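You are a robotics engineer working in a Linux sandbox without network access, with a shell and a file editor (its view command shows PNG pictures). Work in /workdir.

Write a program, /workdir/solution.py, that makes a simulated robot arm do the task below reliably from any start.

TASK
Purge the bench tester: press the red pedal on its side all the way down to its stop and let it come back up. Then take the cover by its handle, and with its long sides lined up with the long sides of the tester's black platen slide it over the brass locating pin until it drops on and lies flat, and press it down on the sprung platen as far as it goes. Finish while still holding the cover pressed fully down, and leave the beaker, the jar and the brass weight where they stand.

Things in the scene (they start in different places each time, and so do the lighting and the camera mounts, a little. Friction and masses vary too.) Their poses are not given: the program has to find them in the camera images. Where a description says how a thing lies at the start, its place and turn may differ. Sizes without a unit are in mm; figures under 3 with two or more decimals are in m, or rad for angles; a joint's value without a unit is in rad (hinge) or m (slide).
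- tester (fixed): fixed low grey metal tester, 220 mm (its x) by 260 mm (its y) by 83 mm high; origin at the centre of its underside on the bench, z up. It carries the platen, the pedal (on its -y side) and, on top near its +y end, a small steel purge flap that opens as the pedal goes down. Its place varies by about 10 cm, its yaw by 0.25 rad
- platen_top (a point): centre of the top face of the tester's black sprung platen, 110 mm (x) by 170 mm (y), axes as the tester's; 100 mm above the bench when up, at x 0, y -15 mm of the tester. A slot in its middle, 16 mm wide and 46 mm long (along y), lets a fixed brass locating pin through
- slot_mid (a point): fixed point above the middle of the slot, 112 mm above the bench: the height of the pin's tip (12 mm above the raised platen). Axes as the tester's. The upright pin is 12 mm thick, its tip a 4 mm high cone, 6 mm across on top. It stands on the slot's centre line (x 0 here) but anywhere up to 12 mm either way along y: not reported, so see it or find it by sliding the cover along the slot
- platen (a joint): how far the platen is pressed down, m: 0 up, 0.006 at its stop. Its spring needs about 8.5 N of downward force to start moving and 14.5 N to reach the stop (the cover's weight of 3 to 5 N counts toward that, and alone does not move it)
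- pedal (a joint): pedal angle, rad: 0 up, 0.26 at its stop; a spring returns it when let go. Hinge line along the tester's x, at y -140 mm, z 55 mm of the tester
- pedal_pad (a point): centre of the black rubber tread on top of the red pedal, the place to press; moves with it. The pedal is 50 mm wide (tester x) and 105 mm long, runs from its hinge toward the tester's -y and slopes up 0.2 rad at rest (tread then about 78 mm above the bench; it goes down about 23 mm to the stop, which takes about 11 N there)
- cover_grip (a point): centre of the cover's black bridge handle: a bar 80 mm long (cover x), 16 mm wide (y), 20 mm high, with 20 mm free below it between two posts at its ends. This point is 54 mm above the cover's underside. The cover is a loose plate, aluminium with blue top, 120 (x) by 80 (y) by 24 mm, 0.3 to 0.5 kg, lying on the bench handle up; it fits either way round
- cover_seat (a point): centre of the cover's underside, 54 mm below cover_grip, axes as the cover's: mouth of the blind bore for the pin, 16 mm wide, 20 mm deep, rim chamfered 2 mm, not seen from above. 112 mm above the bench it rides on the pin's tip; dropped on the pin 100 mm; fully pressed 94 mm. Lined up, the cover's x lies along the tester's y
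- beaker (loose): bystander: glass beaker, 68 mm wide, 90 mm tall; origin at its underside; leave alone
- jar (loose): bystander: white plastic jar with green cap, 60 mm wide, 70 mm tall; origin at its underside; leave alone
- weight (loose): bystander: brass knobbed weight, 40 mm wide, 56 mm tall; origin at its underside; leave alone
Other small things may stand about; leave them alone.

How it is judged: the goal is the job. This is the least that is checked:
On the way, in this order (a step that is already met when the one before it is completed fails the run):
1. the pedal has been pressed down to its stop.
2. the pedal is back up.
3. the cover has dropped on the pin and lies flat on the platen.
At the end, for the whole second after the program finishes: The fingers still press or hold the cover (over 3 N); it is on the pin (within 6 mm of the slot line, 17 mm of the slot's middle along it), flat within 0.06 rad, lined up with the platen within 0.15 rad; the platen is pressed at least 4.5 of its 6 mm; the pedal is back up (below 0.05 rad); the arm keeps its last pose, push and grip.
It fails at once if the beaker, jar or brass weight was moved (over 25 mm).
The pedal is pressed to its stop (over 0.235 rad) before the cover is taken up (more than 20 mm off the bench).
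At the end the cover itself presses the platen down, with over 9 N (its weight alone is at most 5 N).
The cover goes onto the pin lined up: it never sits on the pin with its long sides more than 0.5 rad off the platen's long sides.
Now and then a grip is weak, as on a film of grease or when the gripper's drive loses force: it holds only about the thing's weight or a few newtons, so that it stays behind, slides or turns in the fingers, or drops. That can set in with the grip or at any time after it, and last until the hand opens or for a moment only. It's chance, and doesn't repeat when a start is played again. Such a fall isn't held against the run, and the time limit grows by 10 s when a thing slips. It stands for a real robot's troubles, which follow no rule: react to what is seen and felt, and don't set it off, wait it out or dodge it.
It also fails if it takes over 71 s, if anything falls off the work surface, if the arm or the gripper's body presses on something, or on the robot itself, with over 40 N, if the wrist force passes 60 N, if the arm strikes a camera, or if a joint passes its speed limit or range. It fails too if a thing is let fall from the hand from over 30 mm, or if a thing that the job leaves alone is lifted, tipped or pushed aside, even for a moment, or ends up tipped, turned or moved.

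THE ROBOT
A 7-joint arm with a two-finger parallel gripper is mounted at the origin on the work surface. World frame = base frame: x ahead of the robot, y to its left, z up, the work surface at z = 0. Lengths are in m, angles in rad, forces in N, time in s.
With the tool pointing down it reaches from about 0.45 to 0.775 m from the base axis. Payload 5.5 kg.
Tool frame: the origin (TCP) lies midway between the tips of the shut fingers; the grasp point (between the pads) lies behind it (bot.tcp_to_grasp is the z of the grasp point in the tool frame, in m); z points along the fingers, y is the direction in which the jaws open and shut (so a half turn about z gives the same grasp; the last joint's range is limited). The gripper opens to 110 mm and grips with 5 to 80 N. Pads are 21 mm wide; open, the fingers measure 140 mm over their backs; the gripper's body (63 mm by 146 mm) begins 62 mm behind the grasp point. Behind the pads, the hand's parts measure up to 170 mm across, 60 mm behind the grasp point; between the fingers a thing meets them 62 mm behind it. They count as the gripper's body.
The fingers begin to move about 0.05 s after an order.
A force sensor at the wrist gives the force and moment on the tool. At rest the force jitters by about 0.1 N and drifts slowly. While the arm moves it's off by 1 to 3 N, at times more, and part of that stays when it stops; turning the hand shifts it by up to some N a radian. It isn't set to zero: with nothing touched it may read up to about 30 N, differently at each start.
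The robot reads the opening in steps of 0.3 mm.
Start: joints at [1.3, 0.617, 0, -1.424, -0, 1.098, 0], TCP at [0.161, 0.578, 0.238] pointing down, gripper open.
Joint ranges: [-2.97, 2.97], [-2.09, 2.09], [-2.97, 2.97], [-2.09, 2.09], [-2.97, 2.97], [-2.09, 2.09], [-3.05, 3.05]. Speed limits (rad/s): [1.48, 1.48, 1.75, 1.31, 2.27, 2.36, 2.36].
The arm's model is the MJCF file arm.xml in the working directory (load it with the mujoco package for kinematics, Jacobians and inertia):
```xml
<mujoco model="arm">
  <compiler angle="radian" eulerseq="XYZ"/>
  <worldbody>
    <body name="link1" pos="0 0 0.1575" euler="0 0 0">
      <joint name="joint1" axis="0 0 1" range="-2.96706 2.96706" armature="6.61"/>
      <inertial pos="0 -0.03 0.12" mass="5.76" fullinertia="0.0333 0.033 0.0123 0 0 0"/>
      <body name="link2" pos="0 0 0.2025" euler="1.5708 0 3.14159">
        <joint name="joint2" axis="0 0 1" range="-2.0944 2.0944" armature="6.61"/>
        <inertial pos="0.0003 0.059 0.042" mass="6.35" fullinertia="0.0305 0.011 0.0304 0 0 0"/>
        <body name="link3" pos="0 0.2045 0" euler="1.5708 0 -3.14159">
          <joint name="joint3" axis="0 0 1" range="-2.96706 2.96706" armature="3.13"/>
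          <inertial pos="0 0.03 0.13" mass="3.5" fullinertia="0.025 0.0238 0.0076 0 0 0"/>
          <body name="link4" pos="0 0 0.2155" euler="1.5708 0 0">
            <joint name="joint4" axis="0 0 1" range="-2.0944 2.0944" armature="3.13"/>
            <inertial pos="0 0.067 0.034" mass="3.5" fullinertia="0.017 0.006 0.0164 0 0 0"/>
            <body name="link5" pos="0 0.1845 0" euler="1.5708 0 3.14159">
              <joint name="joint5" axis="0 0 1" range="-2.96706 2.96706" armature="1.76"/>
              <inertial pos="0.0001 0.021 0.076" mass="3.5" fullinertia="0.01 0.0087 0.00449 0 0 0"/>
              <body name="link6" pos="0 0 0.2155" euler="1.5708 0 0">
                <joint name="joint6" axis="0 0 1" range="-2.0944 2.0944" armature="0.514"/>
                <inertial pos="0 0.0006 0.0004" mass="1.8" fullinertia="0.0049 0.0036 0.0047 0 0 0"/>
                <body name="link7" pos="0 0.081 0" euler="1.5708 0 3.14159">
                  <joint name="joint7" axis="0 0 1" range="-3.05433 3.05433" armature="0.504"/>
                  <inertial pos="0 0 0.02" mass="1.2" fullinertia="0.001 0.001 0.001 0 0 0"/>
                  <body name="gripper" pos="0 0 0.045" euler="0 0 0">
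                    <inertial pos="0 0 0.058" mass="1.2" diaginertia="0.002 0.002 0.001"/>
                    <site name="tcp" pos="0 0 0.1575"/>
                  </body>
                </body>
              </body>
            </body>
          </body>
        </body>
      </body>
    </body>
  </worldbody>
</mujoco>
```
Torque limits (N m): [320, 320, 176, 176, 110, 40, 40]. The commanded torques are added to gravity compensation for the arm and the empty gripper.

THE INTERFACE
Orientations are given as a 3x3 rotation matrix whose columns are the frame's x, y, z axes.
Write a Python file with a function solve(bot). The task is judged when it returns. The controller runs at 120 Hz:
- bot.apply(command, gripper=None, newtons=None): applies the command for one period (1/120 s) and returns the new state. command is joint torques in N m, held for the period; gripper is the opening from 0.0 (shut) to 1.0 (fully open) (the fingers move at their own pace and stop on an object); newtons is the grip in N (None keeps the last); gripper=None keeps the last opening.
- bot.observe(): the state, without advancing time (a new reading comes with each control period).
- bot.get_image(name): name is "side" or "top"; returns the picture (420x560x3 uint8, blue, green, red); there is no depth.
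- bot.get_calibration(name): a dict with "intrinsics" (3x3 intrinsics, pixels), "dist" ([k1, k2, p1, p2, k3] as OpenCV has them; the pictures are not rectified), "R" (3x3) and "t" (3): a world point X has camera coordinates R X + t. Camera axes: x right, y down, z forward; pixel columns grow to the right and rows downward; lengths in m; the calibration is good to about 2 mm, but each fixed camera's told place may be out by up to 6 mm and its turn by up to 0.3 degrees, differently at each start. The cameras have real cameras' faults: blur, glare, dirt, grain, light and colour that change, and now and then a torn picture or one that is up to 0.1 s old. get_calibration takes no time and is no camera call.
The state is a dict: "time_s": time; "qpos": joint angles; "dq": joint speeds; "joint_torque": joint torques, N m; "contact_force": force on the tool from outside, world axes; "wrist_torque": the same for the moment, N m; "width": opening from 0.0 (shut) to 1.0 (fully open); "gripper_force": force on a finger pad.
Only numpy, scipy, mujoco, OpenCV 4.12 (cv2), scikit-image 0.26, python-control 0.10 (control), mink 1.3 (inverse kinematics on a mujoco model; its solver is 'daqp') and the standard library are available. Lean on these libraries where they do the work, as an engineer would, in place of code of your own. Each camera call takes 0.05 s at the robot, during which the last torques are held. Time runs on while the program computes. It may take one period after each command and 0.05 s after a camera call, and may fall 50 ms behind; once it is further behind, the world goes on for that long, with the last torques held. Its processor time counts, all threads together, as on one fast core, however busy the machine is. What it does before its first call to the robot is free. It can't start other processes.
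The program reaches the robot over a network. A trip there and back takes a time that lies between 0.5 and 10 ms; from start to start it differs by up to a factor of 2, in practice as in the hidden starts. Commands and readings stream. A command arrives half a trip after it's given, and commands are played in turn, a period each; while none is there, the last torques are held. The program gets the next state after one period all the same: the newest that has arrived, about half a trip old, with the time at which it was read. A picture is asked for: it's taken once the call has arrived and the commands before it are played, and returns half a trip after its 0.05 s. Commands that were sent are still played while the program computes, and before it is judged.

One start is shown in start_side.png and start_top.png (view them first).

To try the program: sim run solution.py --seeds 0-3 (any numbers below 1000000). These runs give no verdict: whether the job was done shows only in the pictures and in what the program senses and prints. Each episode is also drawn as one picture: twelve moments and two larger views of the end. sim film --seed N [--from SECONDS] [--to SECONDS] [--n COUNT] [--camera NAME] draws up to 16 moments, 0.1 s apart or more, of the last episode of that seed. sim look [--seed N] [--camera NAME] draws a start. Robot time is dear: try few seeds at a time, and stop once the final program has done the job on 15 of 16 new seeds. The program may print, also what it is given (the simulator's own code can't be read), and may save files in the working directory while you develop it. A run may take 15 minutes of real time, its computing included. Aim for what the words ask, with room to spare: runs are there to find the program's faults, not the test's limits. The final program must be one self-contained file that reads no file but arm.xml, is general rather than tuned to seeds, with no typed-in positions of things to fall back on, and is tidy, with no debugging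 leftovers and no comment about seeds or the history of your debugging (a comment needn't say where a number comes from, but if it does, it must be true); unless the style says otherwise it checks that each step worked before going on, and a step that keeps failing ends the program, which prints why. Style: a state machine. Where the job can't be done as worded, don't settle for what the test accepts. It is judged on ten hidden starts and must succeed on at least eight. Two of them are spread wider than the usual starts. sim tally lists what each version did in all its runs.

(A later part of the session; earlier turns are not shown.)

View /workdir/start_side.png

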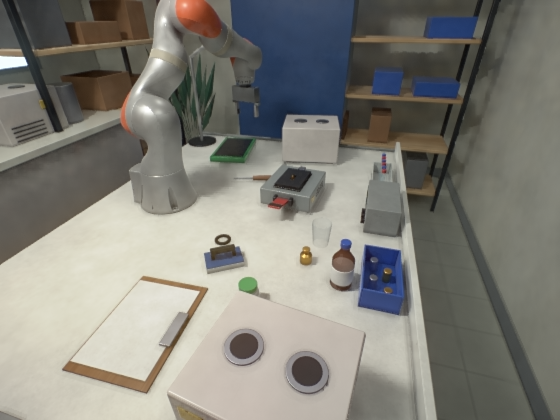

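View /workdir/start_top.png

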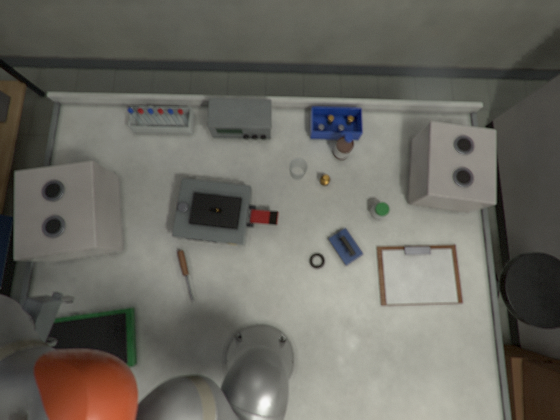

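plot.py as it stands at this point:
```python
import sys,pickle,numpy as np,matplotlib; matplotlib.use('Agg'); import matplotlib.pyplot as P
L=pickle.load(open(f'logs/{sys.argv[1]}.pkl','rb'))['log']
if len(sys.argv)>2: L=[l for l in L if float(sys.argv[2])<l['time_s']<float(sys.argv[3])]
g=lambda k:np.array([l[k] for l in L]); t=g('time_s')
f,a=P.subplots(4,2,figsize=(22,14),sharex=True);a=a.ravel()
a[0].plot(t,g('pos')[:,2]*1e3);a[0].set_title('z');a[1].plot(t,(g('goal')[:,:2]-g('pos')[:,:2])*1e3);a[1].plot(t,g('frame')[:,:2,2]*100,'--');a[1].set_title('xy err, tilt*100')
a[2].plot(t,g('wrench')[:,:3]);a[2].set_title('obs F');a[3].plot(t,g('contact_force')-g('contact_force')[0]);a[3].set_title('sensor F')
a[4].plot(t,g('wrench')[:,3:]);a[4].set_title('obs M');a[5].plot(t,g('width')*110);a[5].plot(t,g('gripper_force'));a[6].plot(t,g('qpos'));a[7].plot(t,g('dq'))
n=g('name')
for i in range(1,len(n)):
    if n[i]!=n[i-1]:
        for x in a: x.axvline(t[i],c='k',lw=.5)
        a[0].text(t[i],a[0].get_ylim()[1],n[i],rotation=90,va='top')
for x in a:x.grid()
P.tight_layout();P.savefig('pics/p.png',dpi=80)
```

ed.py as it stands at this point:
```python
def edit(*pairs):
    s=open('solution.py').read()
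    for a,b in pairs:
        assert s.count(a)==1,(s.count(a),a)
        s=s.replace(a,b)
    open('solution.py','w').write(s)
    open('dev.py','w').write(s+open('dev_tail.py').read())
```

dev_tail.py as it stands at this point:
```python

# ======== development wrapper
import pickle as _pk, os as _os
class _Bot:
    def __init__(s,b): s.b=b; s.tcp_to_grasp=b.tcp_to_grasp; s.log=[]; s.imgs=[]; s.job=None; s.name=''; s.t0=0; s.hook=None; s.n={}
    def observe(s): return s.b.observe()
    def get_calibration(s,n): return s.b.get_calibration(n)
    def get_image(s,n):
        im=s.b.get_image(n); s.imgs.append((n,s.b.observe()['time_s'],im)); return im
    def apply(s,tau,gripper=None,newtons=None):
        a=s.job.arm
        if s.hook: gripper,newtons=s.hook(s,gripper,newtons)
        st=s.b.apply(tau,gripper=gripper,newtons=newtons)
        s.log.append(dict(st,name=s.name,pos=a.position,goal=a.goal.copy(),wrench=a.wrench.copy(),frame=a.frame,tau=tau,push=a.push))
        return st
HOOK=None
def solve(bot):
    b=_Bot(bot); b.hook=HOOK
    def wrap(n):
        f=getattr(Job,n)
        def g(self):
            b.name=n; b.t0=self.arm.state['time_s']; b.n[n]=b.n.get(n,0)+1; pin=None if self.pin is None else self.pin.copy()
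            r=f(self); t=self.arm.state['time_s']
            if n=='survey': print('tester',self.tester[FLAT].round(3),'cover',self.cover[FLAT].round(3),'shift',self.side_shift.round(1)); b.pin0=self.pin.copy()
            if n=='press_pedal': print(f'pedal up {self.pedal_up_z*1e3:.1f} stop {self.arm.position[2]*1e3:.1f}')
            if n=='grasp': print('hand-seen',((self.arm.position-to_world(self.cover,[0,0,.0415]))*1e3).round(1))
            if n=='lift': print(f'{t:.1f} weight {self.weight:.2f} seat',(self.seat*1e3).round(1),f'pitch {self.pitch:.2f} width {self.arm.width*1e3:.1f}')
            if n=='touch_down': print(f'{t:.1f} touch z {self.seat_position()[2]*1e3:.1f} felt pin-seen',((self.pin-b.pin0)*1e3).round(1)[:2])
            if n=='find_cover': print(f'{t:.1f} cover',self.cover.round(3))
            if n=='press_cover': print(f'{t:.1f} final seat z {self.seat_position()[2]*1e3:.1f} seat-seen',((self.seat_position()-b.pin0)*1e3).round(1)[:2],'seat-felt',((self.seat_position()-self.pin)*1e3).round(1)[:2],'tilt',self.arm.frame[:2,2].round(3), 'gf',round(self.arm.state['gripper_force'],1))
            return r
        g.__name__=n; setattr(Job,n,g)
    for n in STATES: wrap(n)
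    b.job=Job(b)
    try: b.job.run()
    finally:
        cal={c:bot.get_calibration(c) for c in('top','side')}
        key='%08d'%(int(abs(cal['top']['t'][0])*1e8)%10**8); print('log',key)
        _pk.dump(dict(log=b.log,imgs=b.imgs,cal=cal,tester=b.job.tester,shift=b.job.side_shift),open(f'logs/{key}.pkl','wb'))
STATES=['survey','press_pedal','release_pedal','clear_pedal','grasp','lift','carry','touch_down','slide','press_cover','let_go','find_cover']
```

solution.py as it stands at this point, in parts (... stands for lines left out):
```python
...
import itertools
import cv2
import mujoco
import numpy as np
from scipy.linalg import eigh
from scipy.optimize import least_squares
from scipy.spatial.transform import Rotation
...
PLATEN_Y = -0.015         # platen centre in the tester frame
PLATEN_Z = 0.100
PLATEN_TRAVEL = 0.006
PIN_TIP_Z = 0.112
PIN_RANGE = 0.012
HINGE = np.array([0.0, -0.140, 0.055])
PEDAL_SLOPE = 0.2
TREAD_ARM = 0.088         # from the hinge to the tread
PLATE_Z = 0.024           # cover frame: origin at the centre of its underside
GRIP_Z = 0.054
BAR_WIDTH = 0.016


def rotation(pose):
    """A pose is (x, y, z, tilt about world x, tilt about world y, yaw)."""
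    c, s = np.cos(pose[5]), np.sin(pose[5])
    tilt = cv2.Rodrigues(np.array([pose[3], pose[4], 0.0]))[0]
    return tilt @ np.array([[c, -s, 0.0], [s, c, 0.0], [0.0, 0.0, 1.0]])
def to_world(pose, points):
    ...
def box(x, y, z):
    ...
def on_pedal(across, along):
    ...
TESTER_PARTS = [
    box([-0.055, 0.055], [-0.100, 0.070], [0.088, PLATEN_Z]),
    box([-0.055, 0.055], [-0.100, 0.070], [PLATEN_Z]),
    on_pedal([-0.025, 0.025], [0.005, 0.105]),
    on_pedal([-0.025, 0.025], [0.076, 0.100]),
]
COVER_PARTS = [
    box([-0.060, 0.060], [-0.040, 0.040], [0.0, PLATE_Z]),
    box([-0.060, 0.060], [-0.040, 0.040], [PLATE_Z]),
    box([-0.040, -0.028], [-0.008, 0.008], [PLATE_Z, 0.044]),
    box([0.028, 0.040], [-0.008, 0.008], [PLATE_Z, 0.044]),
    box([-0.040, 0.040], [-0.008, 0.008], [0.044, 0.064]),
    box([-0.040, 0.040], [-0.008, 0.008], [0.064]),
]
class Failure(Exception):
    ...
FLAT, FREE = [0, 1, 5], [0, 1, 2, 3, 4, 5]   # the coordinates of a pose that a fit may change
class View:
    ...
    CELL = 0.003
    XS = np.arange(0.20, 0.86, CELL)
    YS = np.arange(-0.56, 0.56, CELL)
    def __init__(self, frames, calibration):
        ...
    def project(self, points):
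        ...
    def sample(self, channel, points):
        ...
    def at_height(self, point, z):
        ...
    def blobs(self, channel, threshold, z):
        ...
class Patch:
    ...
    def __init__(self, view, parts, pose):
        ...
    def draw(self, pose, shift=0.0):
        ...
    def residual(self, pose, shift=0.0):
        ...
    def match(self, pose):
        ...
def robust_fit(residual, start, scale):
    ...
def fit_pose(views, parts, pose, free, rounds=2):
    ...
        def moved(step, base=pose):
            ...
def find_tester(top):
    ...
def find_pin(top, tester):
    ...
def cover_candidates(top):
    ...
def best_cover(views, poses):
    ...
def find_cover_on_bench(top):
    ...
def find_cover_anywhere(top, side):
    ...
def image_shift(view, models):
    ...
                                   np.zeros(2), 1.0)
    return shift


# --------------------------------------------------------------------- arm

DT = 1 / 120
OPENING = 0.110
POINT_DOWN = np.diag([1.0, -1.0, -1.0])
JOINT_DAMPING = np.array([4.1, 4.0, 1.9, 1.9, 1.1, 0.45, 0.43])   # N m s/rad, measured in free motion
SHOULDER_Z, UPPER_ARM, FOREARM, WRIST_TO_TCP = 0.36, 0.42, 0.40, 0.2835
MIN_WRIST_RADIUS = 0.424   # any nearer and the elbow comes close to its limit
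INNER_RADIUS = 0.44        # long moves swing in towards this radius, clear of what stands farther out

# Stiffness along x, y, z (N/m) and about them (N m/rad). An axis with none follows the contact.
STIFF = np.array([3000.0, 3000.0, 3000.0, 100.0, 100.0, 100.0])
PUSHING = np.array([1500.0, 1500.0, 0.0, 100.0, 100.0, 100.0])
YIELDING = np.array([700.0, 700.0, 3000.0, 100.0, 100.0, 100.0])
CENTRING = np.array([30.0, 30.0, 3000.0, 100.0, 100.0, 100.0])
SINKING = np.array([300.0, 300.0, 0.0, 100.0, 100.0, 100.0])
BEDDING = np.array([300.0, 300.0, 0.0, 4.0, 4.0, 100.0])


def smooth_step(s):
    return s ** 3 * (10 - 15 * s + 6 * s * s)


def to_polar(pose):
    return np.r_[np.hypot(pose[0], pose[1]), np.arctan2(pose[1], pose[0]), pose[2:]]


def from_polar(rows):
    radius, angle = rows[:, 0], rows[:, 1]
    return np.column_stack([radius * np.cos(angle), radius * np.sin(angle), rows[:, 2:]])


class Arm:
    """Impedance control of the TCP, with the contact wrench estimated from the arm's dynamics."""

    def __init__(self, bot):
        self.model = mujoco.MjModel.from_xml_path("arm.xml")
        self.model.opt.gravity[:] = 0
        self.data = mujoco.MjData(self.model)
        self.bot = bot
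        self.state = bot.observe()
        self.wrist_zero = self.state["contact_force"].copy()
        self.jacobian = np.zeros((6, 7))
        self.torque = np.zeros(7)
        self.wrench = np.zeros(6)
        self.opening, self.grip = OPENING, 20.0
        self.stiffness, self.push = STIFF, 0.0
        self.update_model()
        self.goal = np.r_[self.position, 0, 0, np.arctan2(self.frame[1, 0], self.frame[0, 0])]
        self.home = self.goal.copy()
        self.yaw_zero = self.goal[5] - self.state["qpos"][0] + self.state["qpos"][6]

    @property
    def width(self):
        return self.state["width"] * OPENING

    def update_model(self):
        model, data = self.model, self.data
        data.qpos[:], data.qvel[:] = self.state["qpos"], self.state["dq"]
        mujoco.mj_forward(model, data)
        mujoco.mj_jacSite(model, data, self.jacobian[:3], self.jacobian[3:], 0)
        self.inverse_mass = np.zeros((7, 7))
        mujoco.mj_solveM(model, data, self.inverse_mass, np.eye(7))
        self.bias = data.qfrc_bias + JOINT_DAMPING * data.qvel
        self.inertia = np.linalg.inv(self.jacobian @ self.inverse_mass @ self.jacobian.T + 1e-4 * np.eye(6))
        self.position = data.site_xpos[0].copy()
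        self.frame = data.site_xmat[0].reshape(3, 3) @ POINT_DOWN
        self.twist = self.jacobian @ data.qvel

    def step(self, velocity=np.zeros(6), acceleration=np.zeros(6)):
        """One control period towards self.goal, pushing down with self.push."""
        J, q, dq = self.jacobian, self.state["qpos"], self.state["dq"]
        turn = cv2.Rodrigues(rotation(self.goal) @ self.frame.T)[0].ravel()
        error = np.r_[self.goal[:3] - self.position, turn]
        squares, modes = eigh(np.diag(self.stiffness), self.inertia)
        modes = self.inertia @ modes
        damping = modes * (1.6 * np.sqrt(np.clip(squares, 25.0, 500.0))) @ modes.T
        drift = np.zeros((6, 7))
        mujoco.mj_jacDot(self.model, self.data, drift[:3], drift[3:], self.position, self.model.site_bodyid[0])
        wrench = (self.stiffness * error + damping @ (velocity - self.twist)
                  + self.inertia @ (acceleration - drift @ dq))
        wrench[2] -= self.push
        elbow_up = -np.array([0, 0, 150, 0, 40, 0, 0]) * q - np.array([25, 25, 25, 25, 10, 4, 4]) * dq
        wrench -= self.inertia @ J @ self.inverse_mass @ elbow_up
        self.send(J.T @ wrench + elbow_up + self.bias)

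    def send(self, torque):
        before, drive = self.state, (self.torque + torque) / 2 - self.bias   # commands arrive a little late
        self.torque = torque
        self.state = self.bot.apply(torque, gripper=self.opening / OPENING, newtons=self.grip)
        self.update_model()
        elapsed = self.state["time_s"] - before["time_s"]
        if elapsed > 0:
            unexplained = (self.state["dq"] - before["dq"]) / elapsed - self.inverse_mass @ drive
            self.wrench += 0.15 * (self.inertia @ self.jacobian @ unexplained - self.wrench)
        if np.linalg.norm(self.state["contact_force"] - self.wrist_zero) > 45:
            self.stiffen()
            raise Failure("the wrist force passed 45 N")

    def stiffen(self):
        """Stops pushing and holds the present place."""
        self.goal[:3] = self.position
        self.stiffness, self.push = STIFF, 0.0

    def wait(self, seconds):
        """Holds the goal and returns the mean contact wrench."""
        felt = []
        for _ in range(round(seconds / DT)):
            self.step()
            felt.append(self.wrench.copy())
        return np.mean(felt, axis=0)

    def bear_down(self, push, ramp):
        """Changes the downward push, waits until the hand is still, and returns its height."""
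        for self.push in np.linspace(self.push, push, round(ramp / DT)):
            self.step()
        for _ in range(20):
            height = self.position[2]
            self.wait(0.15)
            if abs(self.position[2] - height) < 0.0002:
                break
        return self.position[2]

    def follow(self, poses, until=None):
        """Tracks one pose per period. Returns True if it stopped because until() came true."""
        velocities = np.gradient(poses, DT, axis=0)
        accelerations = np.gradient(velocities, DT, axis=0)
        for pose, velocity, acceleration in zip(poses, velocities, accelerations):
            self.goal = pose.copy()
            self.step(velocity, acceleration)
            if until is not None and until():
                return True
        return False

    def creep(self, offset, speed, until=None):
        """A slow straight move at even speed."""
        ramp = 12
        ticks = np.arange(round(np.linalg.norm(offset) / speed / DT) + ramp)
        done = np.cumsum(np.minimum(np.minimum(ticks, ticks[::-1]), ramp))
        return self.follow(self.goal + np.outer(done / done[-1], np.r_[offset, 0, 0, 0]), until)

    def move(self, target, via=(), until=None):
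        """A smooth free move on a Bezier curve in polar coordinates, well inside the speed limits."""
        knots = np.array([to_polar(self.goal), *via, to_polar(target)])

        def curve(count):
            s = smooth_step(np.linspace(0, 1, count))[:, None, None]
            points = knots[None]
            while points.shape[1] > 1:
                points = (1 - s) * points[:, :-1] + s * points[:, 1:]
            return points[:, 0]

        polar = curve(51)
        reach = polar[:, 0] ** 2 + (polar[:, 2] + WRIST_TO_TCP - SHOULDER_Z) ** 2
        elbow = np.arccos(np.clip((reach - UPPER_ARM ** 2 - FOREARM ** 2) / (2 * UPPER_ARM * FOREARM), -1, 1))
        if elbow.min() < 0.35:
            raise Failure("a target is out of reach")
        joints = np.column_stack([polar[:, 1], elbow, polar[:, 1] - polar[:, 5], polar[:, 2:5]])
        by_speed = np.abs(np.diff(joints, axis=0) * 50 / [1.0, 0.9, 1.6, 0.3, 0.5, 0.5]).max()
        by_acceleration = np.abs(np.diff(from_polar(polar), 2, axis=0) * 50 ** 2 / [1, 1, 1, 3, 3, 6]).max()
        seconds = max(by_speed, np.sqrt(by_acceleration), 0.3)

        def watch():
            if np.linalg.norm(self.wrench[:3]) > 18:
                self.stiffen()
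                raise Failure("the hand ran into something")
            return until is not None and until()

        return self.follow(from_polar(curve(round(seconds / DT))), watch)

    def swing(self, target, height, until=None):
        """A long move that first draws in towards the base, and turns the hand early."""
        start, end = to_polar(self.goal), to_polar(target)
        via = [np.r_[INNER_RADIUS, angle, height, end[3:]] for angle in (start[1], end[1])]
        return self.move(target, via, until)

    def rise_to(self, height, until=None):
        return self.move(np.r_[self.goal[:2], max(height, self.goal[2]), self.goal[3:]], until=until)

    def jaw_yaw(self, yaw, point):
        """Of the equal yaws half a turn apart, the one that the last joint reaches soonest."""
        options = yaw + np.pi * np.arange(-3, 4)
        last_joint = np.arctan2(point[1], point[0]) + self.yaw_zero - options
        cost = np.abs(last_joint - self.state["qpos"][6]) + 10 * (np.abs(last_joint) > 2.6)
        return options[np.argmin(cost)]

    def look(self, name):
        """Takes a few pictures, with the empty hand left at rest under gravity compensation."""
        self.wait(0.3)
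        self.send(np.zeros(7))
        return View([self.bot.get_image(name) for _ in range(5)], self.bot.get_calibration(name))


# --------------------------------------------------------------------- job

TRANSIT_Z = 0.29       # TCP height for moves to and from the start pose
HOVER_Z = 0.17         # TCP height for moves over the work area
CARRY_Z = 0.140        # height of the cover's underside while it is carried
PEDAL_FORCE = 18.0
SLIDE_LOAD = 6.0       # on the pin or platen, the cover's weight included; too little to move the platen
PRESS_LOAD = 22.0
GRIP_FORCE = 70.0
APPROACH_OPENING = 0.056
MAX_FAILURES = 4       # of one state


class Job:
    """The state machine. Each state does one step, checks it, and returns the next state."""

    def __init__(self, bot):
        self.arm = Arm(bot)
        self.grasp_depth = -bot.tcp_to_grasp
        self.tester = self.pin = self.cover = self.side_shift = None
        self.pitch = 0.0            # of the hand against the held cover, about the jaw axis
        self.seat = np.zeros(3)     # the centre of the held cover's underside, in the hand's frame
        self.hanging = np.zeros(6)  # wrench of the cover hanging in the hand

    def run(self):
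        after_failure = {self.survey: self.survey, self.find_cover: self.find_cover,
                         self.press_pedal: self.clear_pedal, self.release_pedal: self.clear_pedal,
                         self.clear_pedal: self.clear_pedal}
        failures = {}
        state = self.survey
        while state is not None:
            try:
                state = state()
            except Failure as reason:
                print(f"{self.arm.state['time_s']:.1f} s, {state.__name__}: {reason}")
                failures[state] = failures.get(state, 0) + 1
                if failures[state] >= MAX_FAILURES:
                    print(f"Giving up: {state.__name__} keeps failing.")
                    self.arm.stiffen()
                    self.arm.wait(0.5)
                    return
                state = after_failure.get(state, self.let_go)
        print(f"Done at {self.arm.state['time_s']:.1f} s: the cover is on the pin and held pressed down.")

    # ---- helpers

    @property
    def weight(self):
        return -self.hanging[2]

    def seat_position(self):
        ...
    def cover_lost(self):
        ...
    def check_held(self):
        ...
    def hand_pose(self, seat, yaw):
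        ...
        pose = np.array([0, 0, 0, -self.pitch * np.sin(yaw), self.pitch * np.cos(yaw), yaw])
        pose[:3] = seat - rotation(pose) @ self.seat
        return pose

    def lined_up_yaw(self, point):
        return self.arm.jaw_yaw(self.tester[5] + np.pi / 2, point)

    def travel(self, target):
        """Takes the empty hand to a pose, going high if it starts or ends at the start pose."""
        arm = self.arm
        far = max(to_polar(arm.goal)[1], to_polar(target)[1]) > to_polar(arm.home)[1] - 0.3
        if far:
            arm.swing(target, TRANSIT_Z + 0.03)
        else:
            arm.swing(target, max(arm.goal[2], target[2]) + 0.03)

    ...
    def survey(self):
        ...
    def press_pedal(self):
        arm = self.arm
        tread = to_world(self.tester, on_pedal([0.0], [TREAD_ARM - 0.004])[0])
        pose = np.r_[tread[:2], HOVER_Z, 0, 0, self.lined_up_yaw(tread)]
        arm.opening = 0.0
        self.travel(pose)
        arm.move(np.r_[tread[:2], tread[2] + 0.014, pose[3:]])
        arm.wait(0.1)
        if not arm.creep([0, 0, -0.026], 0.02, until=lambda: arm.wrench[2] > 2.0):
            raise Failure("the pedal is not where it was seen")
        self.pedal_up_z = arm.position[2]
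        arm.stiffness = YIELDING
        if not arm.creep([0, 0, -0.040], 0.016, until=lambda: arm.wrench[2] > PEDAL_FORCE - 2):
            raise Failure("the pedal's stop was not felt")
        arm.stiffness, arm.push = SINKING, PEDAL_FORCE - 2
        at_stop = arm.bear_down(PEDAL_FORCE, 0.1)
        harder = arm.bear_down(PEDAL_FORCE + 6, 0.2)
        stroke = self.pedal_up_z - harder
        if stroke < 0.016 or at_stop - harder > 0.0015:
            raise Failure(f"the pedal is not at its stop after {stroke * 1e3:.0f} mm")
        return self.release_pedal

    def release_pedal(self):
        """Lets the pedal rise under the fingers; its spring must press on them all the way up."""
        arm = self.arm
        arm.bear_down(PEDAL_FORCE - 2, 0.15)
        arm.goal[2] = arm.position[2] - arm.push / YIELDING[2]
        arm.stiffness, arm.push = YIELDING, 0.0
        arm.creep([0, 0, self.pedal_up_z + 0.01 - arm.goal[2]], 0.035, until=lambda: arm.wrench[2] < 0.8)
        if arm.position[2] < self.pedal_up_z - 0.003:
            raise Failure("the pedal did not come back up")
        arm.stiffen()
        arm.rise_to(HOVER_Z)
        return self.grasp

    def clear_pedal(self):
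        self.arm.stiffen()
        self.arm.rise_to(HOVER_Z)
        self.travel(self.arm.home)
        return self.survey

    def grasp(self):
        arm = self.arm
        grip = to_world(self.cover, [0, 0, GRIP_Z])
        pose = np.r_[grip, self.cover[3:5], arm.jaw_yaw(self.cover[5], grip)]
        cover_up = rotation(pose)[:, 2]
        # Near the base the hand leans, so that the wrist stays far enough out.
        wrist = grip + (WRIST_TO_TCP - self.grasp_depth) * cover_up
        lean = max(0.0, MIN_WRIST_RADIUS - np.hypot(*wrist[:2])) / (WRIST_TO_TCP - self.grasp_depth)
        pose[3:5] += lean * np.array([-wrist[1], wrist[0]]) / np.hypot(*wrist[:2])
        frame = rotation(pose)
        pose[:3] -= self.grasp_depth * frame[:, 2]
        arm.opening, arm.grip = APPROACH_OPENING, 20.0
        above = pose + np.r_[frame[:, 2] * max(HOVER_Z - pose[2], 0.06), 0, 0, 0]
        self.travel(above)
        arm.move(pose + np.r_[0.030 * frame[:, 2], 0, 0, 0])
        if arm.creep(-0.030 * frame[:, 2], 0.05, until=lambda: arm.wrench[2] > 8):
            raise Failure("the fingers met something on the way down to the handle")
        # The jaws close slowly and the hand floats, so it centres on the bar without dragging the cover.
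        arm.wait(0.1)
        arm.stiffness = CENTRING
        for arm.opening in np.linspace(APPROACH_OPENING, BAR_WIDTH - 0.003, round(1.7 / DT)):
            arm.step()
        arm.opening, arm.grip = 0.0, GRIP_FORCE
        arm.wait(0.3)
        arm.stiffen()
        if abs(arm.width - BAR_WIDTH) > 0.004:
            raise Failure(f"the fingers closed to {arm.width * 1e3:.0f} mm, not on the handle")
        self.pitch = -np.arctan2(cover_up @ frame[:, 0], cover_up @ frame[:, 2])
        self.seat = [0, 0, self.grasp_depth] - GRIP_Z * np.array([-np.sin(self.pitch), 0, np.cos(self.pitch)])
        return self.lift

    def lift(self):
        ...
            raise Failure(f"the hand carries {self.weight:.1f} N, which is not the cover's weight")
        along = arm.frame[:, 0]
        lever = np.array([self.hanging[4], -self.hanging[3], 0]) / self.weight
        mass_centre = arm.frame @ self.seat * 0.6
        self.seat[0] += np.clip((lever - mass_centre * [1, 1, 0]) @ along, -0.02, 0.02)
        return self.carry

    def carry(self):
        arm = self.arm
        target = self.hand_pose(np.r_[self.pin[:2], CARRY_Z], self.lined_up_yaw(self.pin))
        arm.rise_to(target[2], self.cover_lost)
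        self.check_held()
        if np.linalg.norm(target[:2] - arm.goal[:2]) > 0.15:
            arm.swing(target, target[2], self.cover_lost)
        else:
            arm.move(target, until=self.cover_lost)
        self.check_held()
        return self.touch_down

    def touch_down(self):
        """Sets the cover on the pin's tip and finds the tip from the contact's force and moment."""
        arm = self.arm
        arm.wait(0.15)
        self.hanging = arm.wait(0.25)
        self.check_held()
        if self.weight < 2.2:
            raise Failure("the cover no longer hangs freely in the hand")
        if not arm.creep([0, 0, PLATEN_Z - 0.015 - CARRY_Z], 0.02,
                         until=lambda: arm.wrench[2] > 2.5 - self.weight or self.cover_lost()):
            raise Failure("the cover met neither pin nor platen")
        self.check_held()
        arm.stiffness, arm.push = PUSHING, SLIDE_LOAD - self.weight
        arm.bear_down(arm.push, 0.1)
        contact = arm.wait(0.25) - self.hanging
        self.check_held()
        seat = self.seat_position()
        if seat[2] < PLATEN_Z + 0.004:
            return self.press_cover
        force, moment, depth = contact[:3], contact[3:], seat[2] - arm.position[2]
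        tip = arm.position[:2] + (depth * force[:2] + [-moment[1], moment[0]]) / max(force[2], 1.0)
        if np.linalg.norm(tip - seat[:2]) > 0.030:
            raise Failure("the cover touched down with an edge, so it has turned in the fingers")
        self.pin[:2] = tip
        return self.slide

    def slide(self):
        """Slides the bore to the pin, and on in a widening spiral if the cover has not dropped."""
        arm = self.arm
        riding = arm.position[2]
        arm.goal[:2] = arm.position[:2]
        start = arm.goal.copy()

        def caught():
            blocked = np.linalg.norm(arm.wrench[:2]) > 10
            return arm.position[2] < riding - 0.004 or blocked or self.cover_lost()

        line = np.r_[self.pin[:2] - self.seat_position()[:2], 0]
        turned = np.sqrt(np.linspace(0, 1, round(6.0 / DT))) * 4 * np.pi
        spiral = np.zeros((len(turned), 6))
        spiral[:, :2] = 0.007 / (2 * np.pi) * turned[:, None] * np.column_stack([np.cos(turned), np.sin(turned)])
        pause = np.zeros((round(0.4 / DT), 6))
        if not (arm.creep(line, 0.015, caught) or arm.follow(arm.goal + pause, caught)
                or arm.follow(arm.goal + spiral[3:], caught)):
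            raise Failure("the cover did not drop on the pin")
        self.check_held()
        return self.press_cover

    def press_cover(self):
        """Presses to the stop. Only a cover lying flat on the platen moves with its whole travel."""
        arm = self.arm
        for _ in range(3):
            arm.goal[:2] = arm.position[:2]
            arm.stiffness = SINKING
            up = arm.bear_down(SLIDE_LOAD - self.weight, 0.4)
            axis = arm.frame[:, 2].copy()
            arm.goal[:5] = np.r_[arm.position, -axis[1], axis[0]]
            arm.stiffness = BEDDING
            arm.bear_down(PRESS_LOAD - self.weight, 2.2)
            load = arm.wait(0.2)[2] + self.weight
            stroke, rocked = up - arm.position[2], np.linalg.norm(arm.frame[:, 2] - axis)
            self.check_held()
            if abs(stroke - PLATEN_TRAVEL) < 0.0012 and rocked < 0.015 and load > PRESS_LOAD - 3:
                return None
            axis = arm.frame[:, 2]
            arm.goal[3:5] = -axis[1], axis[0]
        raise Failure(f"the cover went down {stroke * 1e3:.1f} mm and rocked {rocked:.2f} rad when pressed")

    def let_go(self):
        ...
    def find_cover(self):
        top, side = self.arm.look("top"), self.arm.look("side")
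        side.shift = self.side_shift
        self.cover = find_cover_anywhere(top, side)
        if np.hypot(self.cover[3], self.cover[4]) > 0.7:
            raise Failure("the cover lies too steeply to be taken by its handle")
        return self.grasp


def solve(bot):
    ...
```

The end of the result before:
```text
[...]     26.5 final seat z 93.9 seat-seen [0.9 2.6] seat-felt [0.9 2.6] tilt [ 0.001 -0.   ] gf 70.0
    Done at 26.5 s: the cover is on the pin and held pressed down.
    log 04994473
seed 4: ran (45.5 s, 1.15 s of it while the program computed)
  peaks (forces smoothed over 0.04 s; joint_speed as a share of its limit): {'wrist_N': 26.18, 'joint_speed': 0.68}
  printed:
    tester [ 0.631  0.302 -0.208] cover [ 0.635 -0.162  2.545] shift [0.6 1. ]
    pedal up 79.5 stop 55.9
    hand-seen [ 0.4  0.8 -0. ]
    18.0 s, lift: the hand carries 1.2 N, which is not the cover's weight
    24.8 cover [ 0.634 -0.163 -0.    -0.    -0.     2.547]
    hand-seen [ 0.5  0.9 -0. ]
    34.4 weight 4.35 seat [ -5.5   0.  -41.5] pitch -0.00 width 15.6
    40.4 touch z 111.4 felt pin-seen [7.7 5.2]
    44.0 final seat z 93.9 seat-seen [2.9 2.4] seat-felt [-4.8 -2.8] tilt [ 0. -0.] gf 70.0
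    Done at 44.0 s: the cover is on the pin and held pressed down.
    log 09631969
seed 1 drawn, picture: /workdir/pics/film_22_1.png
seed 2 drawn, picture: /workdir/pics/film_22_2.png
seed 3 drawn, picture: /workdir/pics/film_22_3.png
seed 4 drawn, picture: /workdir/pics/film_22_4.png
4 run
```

```bash
cd /workdir; python plot.py 02584943 13 22; cp pics/p.png pics/p0.png; python plot.py 09631969 14 45
```

View /workdir/pics/p0.png

View /workdir/pics/p.png

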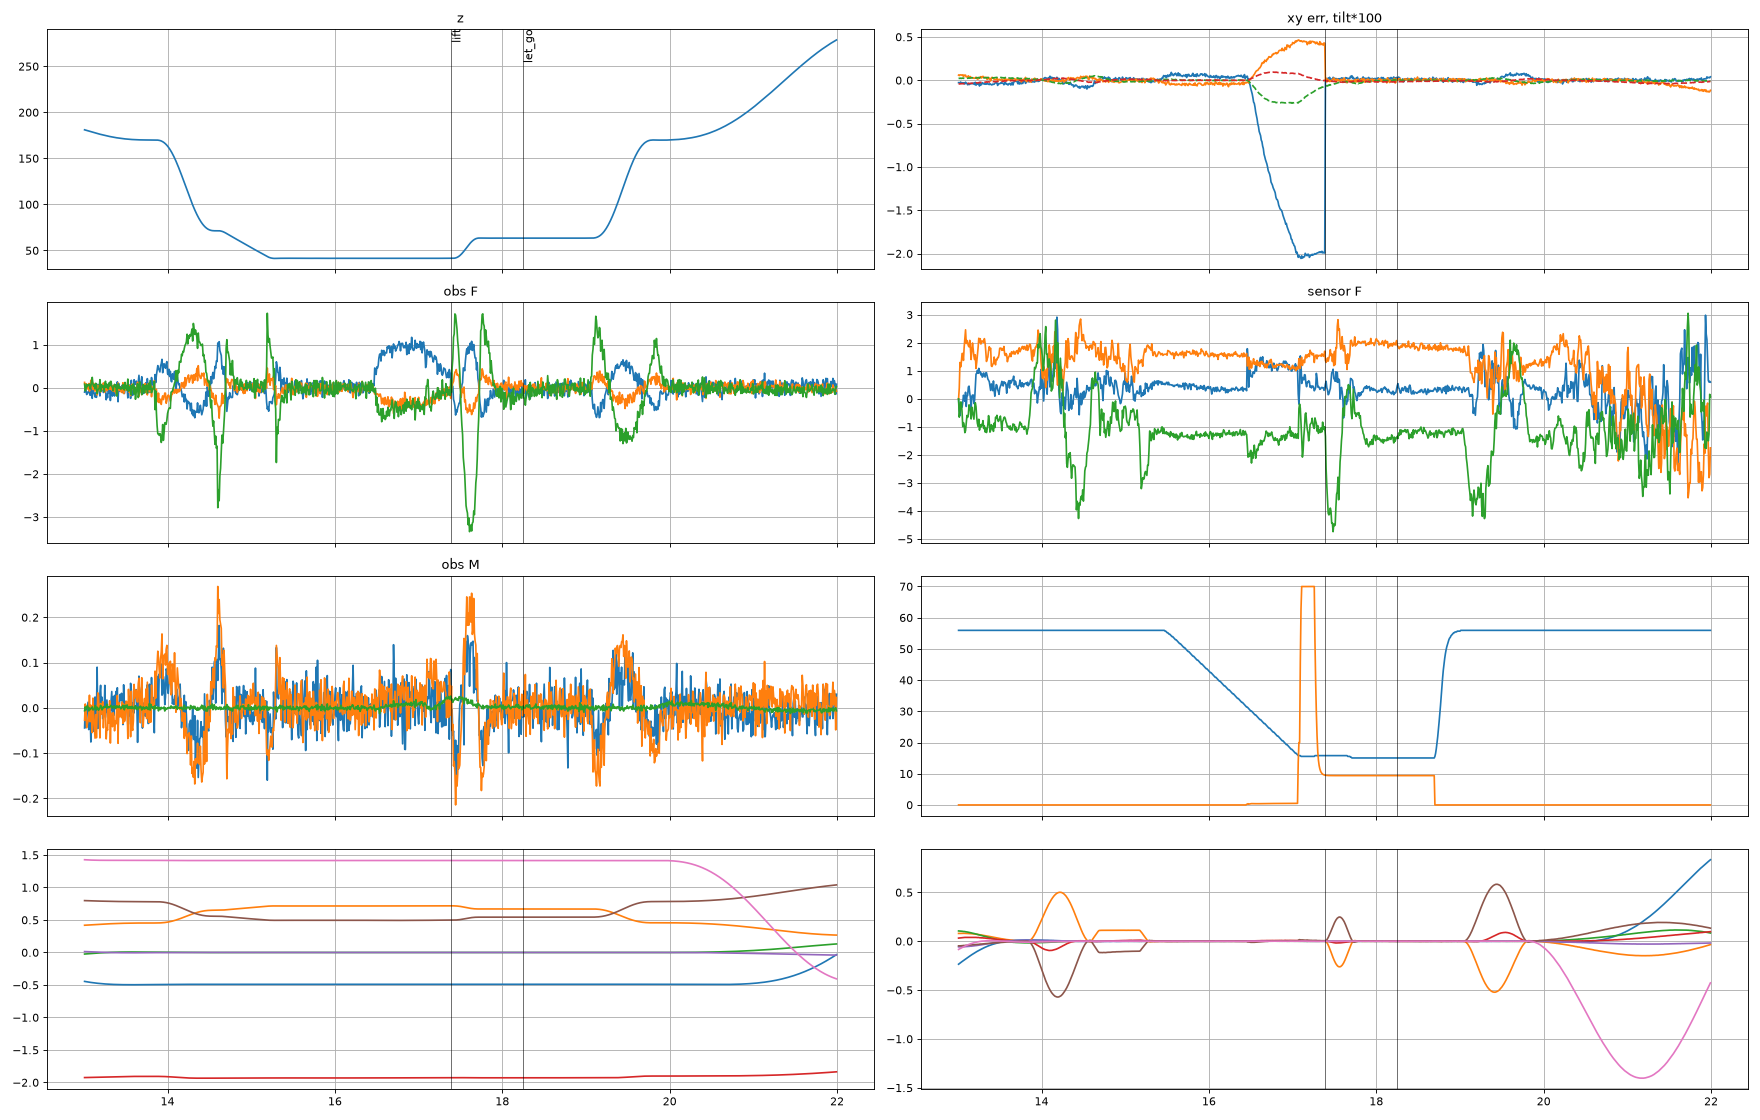

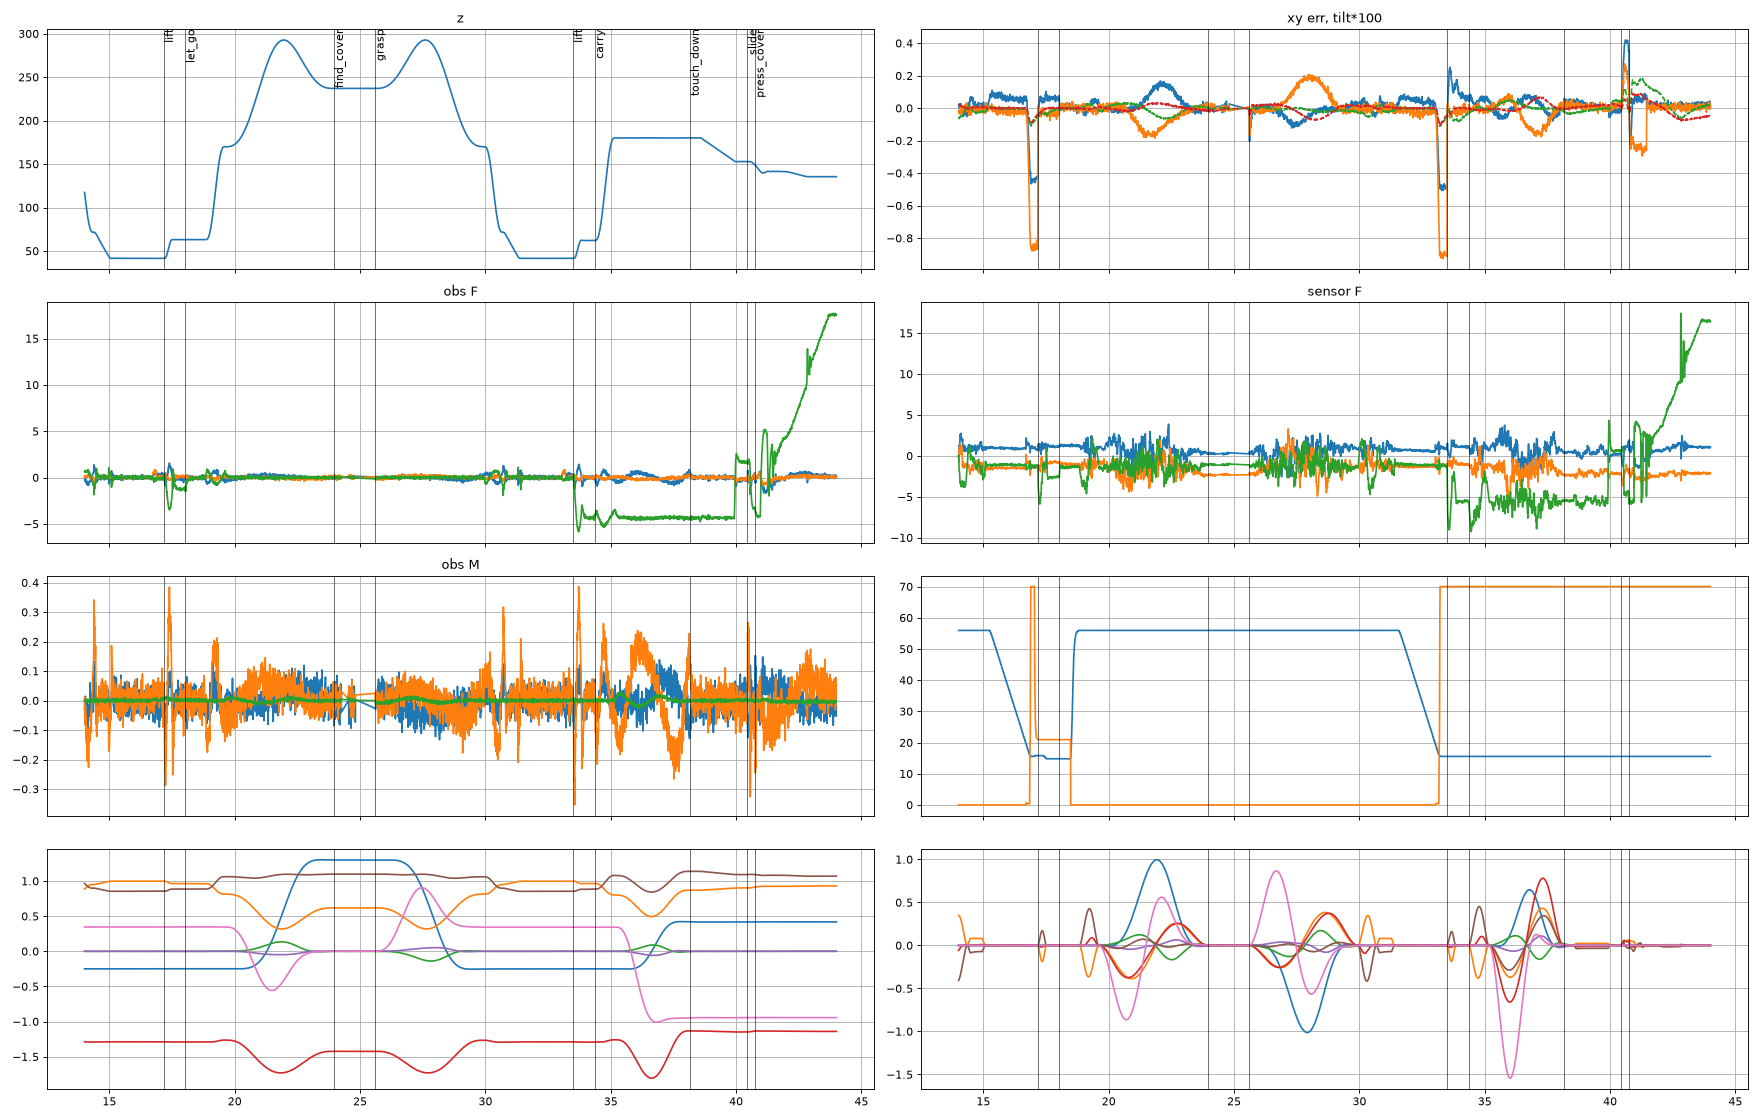

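```bash
cd /workdir; python - <<'E'
from ed import edit
s=open('solution.py').read()
def between(a,b): i=s.index(a); return s[i:s.index(b,i)]
edit(
(between("# Stiffness along","\n\ndef smooth_step"),'''# Stiffness along x, y, z (N/m) and about them (N m/rad). An axis with none follows the contact.
STIFF = np.array([3000.0, 3000.0, 3000.0, 100.0, 100.0, 100.0])
YIELDING = np.array([600.0, 600.0, 3000.0, 100.0, 100.0, 100.0])
SLIDING = np.array([1500.0, 1500.0, 0.0, 100.0, 100.0, 100.0])
SINKING = np.array([300.0, 300.0, 0.0, 100.0, 100.0, 100.0])
BEDDING = np.array([300.0, 300.0, 3000.0, 4.0, 4.0, 100.0])
'''),
(between("    def stiffen(self)","    def wait("),'''    def comply(self, stiffness, push=0.0):
        """Changes the stiffness and the downward push, starting from the present place."""
        self.goal[:3] = self.position
        self.stiffness, self.push = stiffness, push

    def stiffen(self):
        self.comply(STIFF)

'''),
(between("    def bear_down","    def follow("),'''    def settle(self):
        """Waits until the hand no longer sinks or rises, and returns its height."""
        for _ in range(20):
            height = self.position[2]
            self.wait(0.15)
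            if abs(self.position[2] - height) < 0.0002:
                break
        return self.position[2]

    def press(self, force, speed):
        """Winds the vertical spring to a downward force and returns the height at which the hand rests.

        The spring's anchor moves no faster than speed, so the hand cannot race off if something gives way.
        """
        for _ in range(40):
            height = self.position[2]
            for _ in range(round(0.15 / DT)):
                slack = self.position[2] - force / self.stiffness[2] - self.goal[2]
                self.goal[2] += np.clip(slack, -speed * DT, speed * DT)
                self.step()
            if abs(slack) < 0.0001 and abs(self.position[2] - height) < 0.0001:
                return self.position[2]
        raise Failure("the hand found nothing firm to press on")

'''),
(between("        arm.stiffness = YIELDING\n        if not arm.creep([0, 0, -0.040]","        stroke = self.pedal"),'''        arm.stiffness = YIELDING
        at_stop = arm.press(PEDAL_FORCE, 0.017)
        harder = arm.press(PEDAL_FORCE + 6, 0.017)
'''),
("if stroke < 0.016 or","if not 0.016 < stroke < 0.030 or"),
(between("        arm.bear_down(PEDAL_FORCE - 2","        arm.creep([0, 0, self.pedal_up_z"),""),
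("        arm.rise_to(HOVER_Z)\n        return self.grasp","        arm.rise_to(HOVER_Z)\n        return self.reach_handle"),
(between("    def grasp(self)","    def carry(self)"),'''    def reach_handle(self):
        arm = self.arm
        grip = to_world(self.cover, [0, 0, GRIP_Z])
        pose = np.r_[grip, self.cover[3:5], arm.jaw_yaw(self.cover[5], grip)]
        cover_up = rotation(pose)[:, 2]
        # Near the base the hand leans, so that the wrist stays far enough out.
        wrist = grip + (WRIST_TO_TCP - self.grasp_depth) * cover_up
        lean = max(0.0, MIN_WRIST_RADIUS - np.hypot(*wrist[:2])) / (WRIST_TO_TCP - self.grasp_depth)
        pose[3:5] += lean * np.array([-wrist[1], wrist[0]]) / np.hypot(*wrist[:2])
        along, _, up = rotation(pose).T
        pose[:3] -= self.grasp_depth * up
        self.pitch = -np.arctan2(cover_up @ along, cover_up @ up)
        self.grip_pose, self.regrips = pose, 0
        arm.opening = APPROACH_OPENING
        self.travel(pose + np.r_[up * max(HOVER_Z - pose[2], 0.06), 0, 0, 0])
        arm.move(pose + np.r_[up * 0.030, 0, 0, 0])
        self.lower_round_handle()
        return self.grip

    def grip(self):
        """Closes slowly until a finger meets the bar, centres the hand on it, and grips."""
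        arm = self.arm
        across = arm.frame[:, 1]
        untouched = arm.wait(0.3)
        for arm.opening in np.linspace(APPROACH_OPENING - 0.006, BAR_WIDTH, round(1.2 / DT)):
            touch = (arm.wait(DT) - untouched)[:3] @ across
            if abs(touch) > 0.55:
                offset = np.sign(touch) * max(arm.width - BAR_WIDTH, 0.0) / 2
                arm.move(arm.goal + np.r_[offset * across, 0, 0, 0])
                break
        arm.stiffness = YIELDING
        for arm.opening in np.linspace(arm.opening, 0.0, round(0.3 / DT)):
            arm.step()
        arm.wait(0.3)
        arm.stiffen()
        self.grip_pose = arm.goal.copy()
        if abs(arm.width - BAR_WIDTH) > 0.004:
            raise Failure(f"the fingers closed to {arm.width * 1e3:.0f} mm, not on the handle")
        return self.lift

    def lift(self):
        """Lifts the cover a little, to feel that it comes along and is firmly held."""
        arm = self.arm
        arm.rise_to(arm.goal[2] + 0.018, self.cover_lost)
        try:
            self.weigh()
            if arm.state["gripper_force"] < 0.6 * GRIP_FORCE:
                raise Failure("the grip has gone weak")
        except Failure as reason:
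            if self.regrips >= 2 or self.cover[2] > 0:
                raise
            self.report(self.lift, reason)
            return self.regrip
        return self.carry

    def regrip(self):
        """Takes a fresh grip on a cover that is still at its place on the bench."""
        arm = self.arm
        self.regrips += 1
        arm.creep(self.grip_pose[:3] - arm.goal[:3], 0.03, until=lambda: arm.wrench[2] > 2)
        arm.opening = APPROACH_OPENING
        arm.wait(0.4)
        self.lower_round_handle()
        return self.grip

'''),
("    def travel(self, target):",'''    def weigh(self):
        """Weighs the hanging cover; the weight's moment tells where along the bar it is held."""
        arm = self.arm
        arm.wait(0.2)
        self.hanging = arm.wait(0.3)
        self.check_held()
        if not 2.2 < self.weight < 6.0:
            raise Failure(f"the hand carries {self.weight:.1f} N, which is not the cover's weight")
        cover_up = np.array([-np.sin(self.pitch), 0, np.cos(self.pitch)])
        grasp_point = np.array([0, 0, self.grasp_depth])
        expected = (arm.frame @ (grasp_point - (GRIP_Z - MASS_CENTRE_Z) * cover_up))[:2]
        measured = np.array([self.hanging[4], -self.hanging[3]]) / self.weight
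        offset = np.clip((measured - expected) @ arm.frame[:2, 0], -0.03, 0.03)
        self.seat = grasp_point - GRIP_Z * cover_up + [offset, 0, 0]

    def lower_round_handle(self):
        arm = self.arm
        if arm.creep(self.grip_pose[:3] - arm.goal[:3], 0.04, until=lambda: arm.wrench[2] > 6):
            raise Failure("the fingers met something on the way down to the handle")

    def travel(self, target):'''),
("BAR_WIDTH = 0.016\n","MASS_CENTRE_Z = 0.016      # roughly\nBAR_WIDTH = 0.016\n"),
('''        arm.wait(0.15)
        self.hanging = arm.wait(0.25)
        self.check_held()
        if self.weight < 2.2:
            raise Failure("the cover no longer hangs freely in the hand")
''','''        self.weigh()
'''),
('''        arm.stiffness, arm.push = PUSHING, SLIDE_LOAD - self.weight
        arm.bear_down(arm.push, 0.1)
''','''        arm.comply(SLIDING, SLIDE_LOAD - self.weight)
        arm.settle()
'''),
("        arm.goal[:2] = arm.position[:2]\n        start = arm.goal.copy()\n","        arm.goal[:2] = arm.position[:2]\n"),
(between("        for _ in range(3):\n            arm.goal[:2]","        arm.stiffen()\n        if arm.wait(0.4)"),'''        light, heavy = SLIDE_LOAD - self.weight, PRESS_LOAD - self.weight
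        arm.comply(SINKING, light)
        up = arm.settle()
        for _ in range(3):
            axis = arm.frame[:, 2].copy()
            arm.comply(BEDDING)
            arm.goal[2:5] = up - light / BEDDING[2], -axis[1], axis[0]
            arm.press(heavy, 0.009)
            felt = arm.wait(0.25)[2]
            stroke, rocked = up - arm.position[2], np.linalg.norm(arm.frame[:, 2] - axis)
            self.check_held()
            if abs(stroke - PLATEN_TRAVEL) < 0.0012 and rocked < 0.015 and felt > heavy - 2:
                return None
            # The cover has bedded in or the fingers have slid: ease off and measure again from here.
            arm.goal[3:5] = -arm.frame[1, 2], arm.frame[0, 2]
            up = arm.press(light, 0.015)
            if stroke < PLATEN_TRAVEL / 2:
                break
        raise Failure(f"the cover went down {stroke * 1e3:.1f} mm and rocked {rocked:.2f} rad when pressed")

    def let_go(self):
        """Sets down the cover if it still hangs in the hand, opens, and clears the cameras' view."""
        arm = self.arm
'''),
("""taken by its handle")
        return self.grasp""","""taken by its handle")
        return self.reach_handle"""),
("self.opening, self.grip = OPENING, 20.0","self.opening = OPENING"),
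("newtons=self.grip)","newtons=GRIP_FORCE)"),
("GRIP_FORCE = 70.0\n",""),
("OPENING = 0.110\n","OPENING = 0.110\nGRIP_FORCE = 70.0\n"),
("""                print(f"{self.arm.state['time_s']:.1f} s, {state.__name__}: {reason}")
""","""                self.report(state, reason)
"""),
("    @property\n    def weight(self):","""    def report(self, state, reason):
        print(f"{self.arm.state['time_s']:.1f} s, {state.__name__}: {reason}")

    @property
    def weight(self):"""),
("        self.pitch = 0.0 ","        self.pedal_up_z = self.grip_pose = None\n        self.regrips = 0\n        self.pitch = 0.0 "),
)
s=open('dev_tail.py').read()
s=s.replace("n=='grasp'","n=='grip'").replace("'grasp',","'reach_handle','grip','regrip',")
open('dev_tail.py','w').write(s); edit()
E
sim run dev.py --seeds 5-10 | grep -v drawn
```

```text
seed 5: ran (27.06 s, 0.55 s of it while the program computed)
  peaks (forces smoothed over 0.04 s; joint_speed as a share of its limit): {'wrist_N': 26.45, 'joint_speed': 0.69}
  printed:
    tester [ 0.584  0.367 -0.104] cover [ 0.454 -0.272  2.699] shift [-0.1 -0. ]
    pedal up 79.3 stop 55.9
    hand-seen [-0.1 -0.1  0. ]
    17.2 weight 3.93 seat [ -2.9   0.  -41.5] pitch -0.00 width 15.6
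    23.9 touch z 100.0 felt pin-seen [0. 0.]
    25.7 final seat z 94.0 seat-seen [-0.   0.5] seat-felt [-0.   0.5] tilt [-0.001 -0.   ] gf 70.0
    Done at 25.7 s: the cover is on the pin and held pressed down.
    log 05338511
seed 6: ran (27.02 s, 0.42 s of it while the program computed)
  peaks (forces smoothed over 0.04 s; joint_speed as a share of its limit): {'wrist_N': 26.22, 'joint_speed': 0.67}
  printed:
    tester [ 0.476  0.253 -0.06 ] cover [ 0.449 -0.232  0.159] shift [1.6 0.7]
    pedal up 79.3 stop 55.8
    hand-seen [-0.1  0.2 -0. ]
    17.1 weight 3.68 seat [  0.5   0.  -41.5] pitch -0.00 width 15.6
    22.9 touch z 111.8 felt pin-seen [4.1 7.6]
    25.6 final seat z 93.9 seat-seen [1.5 5.6] seat-felt [-2.5 -2. ] tilt [-0. -0.] gf 70.0
    Done at 25.6 s: the cover is on the pin and held pressed down.
    log 07318999
seed 7: ran (26.72 s, 0.5 s of it while the program computed)
  peaks (forces smoothed over 0.04 s; joint_speed as a share of its limit): {'wrist_N': 26.61, 'joint_speed': 0.7}
  printed:
    tester [ 0.564  0.291 -0.116] cover [ 0.529 -0.261  1.996] shift [-0.1  0.5]
    pedal up 79.5 stop 55.8
    hand-seen [ 1.   0.5 -0.1]
    16.9 weight 3.59 seat [  1.    0.  -41.5] pitch -0.00 width 15.6
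    22.6 touch z 111.7 felt pin-seen [7.4 1.2]
    25.3 final seat z 93.9 seat-seen [4.8 0.9] seat-felt [-2.6 -0.3] tilt [-0.    -0.001] gf 70.0
    Done at 25.3 s: the cover is on the pin and held pressed down.
    log 10256196
seed 8: ran (28.11 s, 0.4 s of it while the program computed)
  peaks (forces smoothed over 0.04 s; joint_speed as a share of its limit): {'wrist_N': 25.64, 'joint_speed': 0.7}
  printed:
    tester [0.586 0.292 0.145] cover [ 0.449 -0.316  2.328] shift [-0.6  1.7]
    pedal up 79.7 stop 55.8
    hand-seen [-0.2 -0.2  0. ]
    17.3 weight 4.81 seat [  0.4   0.  -41.5] pitch -0.00 width 15.6
    25.0 touch z 100.0 felt pin-seen [0. 0.]
    26.7 final seat z 93.9 seat-seen [-0.8  0.4] seat-felt [-0.8  0.4] tilt [-0.001 -0.   ] gf 69.9
    Done at 26.7 s: the cover is on the pin and held pressed down.
    log 08585237
seed 9: ran (27.28 s, 0.38 s of it while the program computed)
  peaks (forces smoothed over 0.04 s; joint_speed as a share of its limit): {'wrist_N': 26.51, 'joint_speed': 0.68}
  printed:
    tester [0.559 0.257 0.145] cover [ 0.481 -0.318  0.324] shift [-2.7  0.1]
    pedal up 79.0 stop 56.0
    hand-seen [ 0.1 -0.4 -0. ]
    17.2 weight 3.80 seat [ -6.3   0.  -41.5] pitch -0.00 width 15.6
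    23.2 touch z 111.3 felt pin-seen [-8.1 -3.3]
    25.9 final seat z 93.9 seat-seen [-6.4 -2.9] seat-felt [1.7 0.5] tilt [-0.001 -0.   ] gf 70.0
    Done at 25.9 s: the cover is on the pin and held pressed down.
    log 03006738
seed 10: ran (25.39 s, 0.36 s of it while the program computed)
  peaks (forces smoothed over 0.04 s; joint_speed as a share of its limit): {'wrist_N': 25.63, 'joint_speed': 0.66}
  printed:
    tester [ 0.566  0.256 -0.189] cover [ 0.457 -0.181  0.491] shift [ 0.4 -1.1]
    pedal up 79.3 stop 55.9
    hand-seen [ 0.1 -0.3 -0. ]
    16.4 weight 4.61 seat [ -0.1   0.  -41.5] pitch -0.00 width 15.6
    22.3 touch z 100.0 felt pin-seen [0. 0.]
    24.0 final seat z 94.0 seat-seen [-0.4  0.2] seat-felt [-0.4  0.2] tilt [-0.001 -0.001] gf 70.0
    Done at 24.0 s: the cover is on the pin and held pressed down.
    log 08127962
6 run
```

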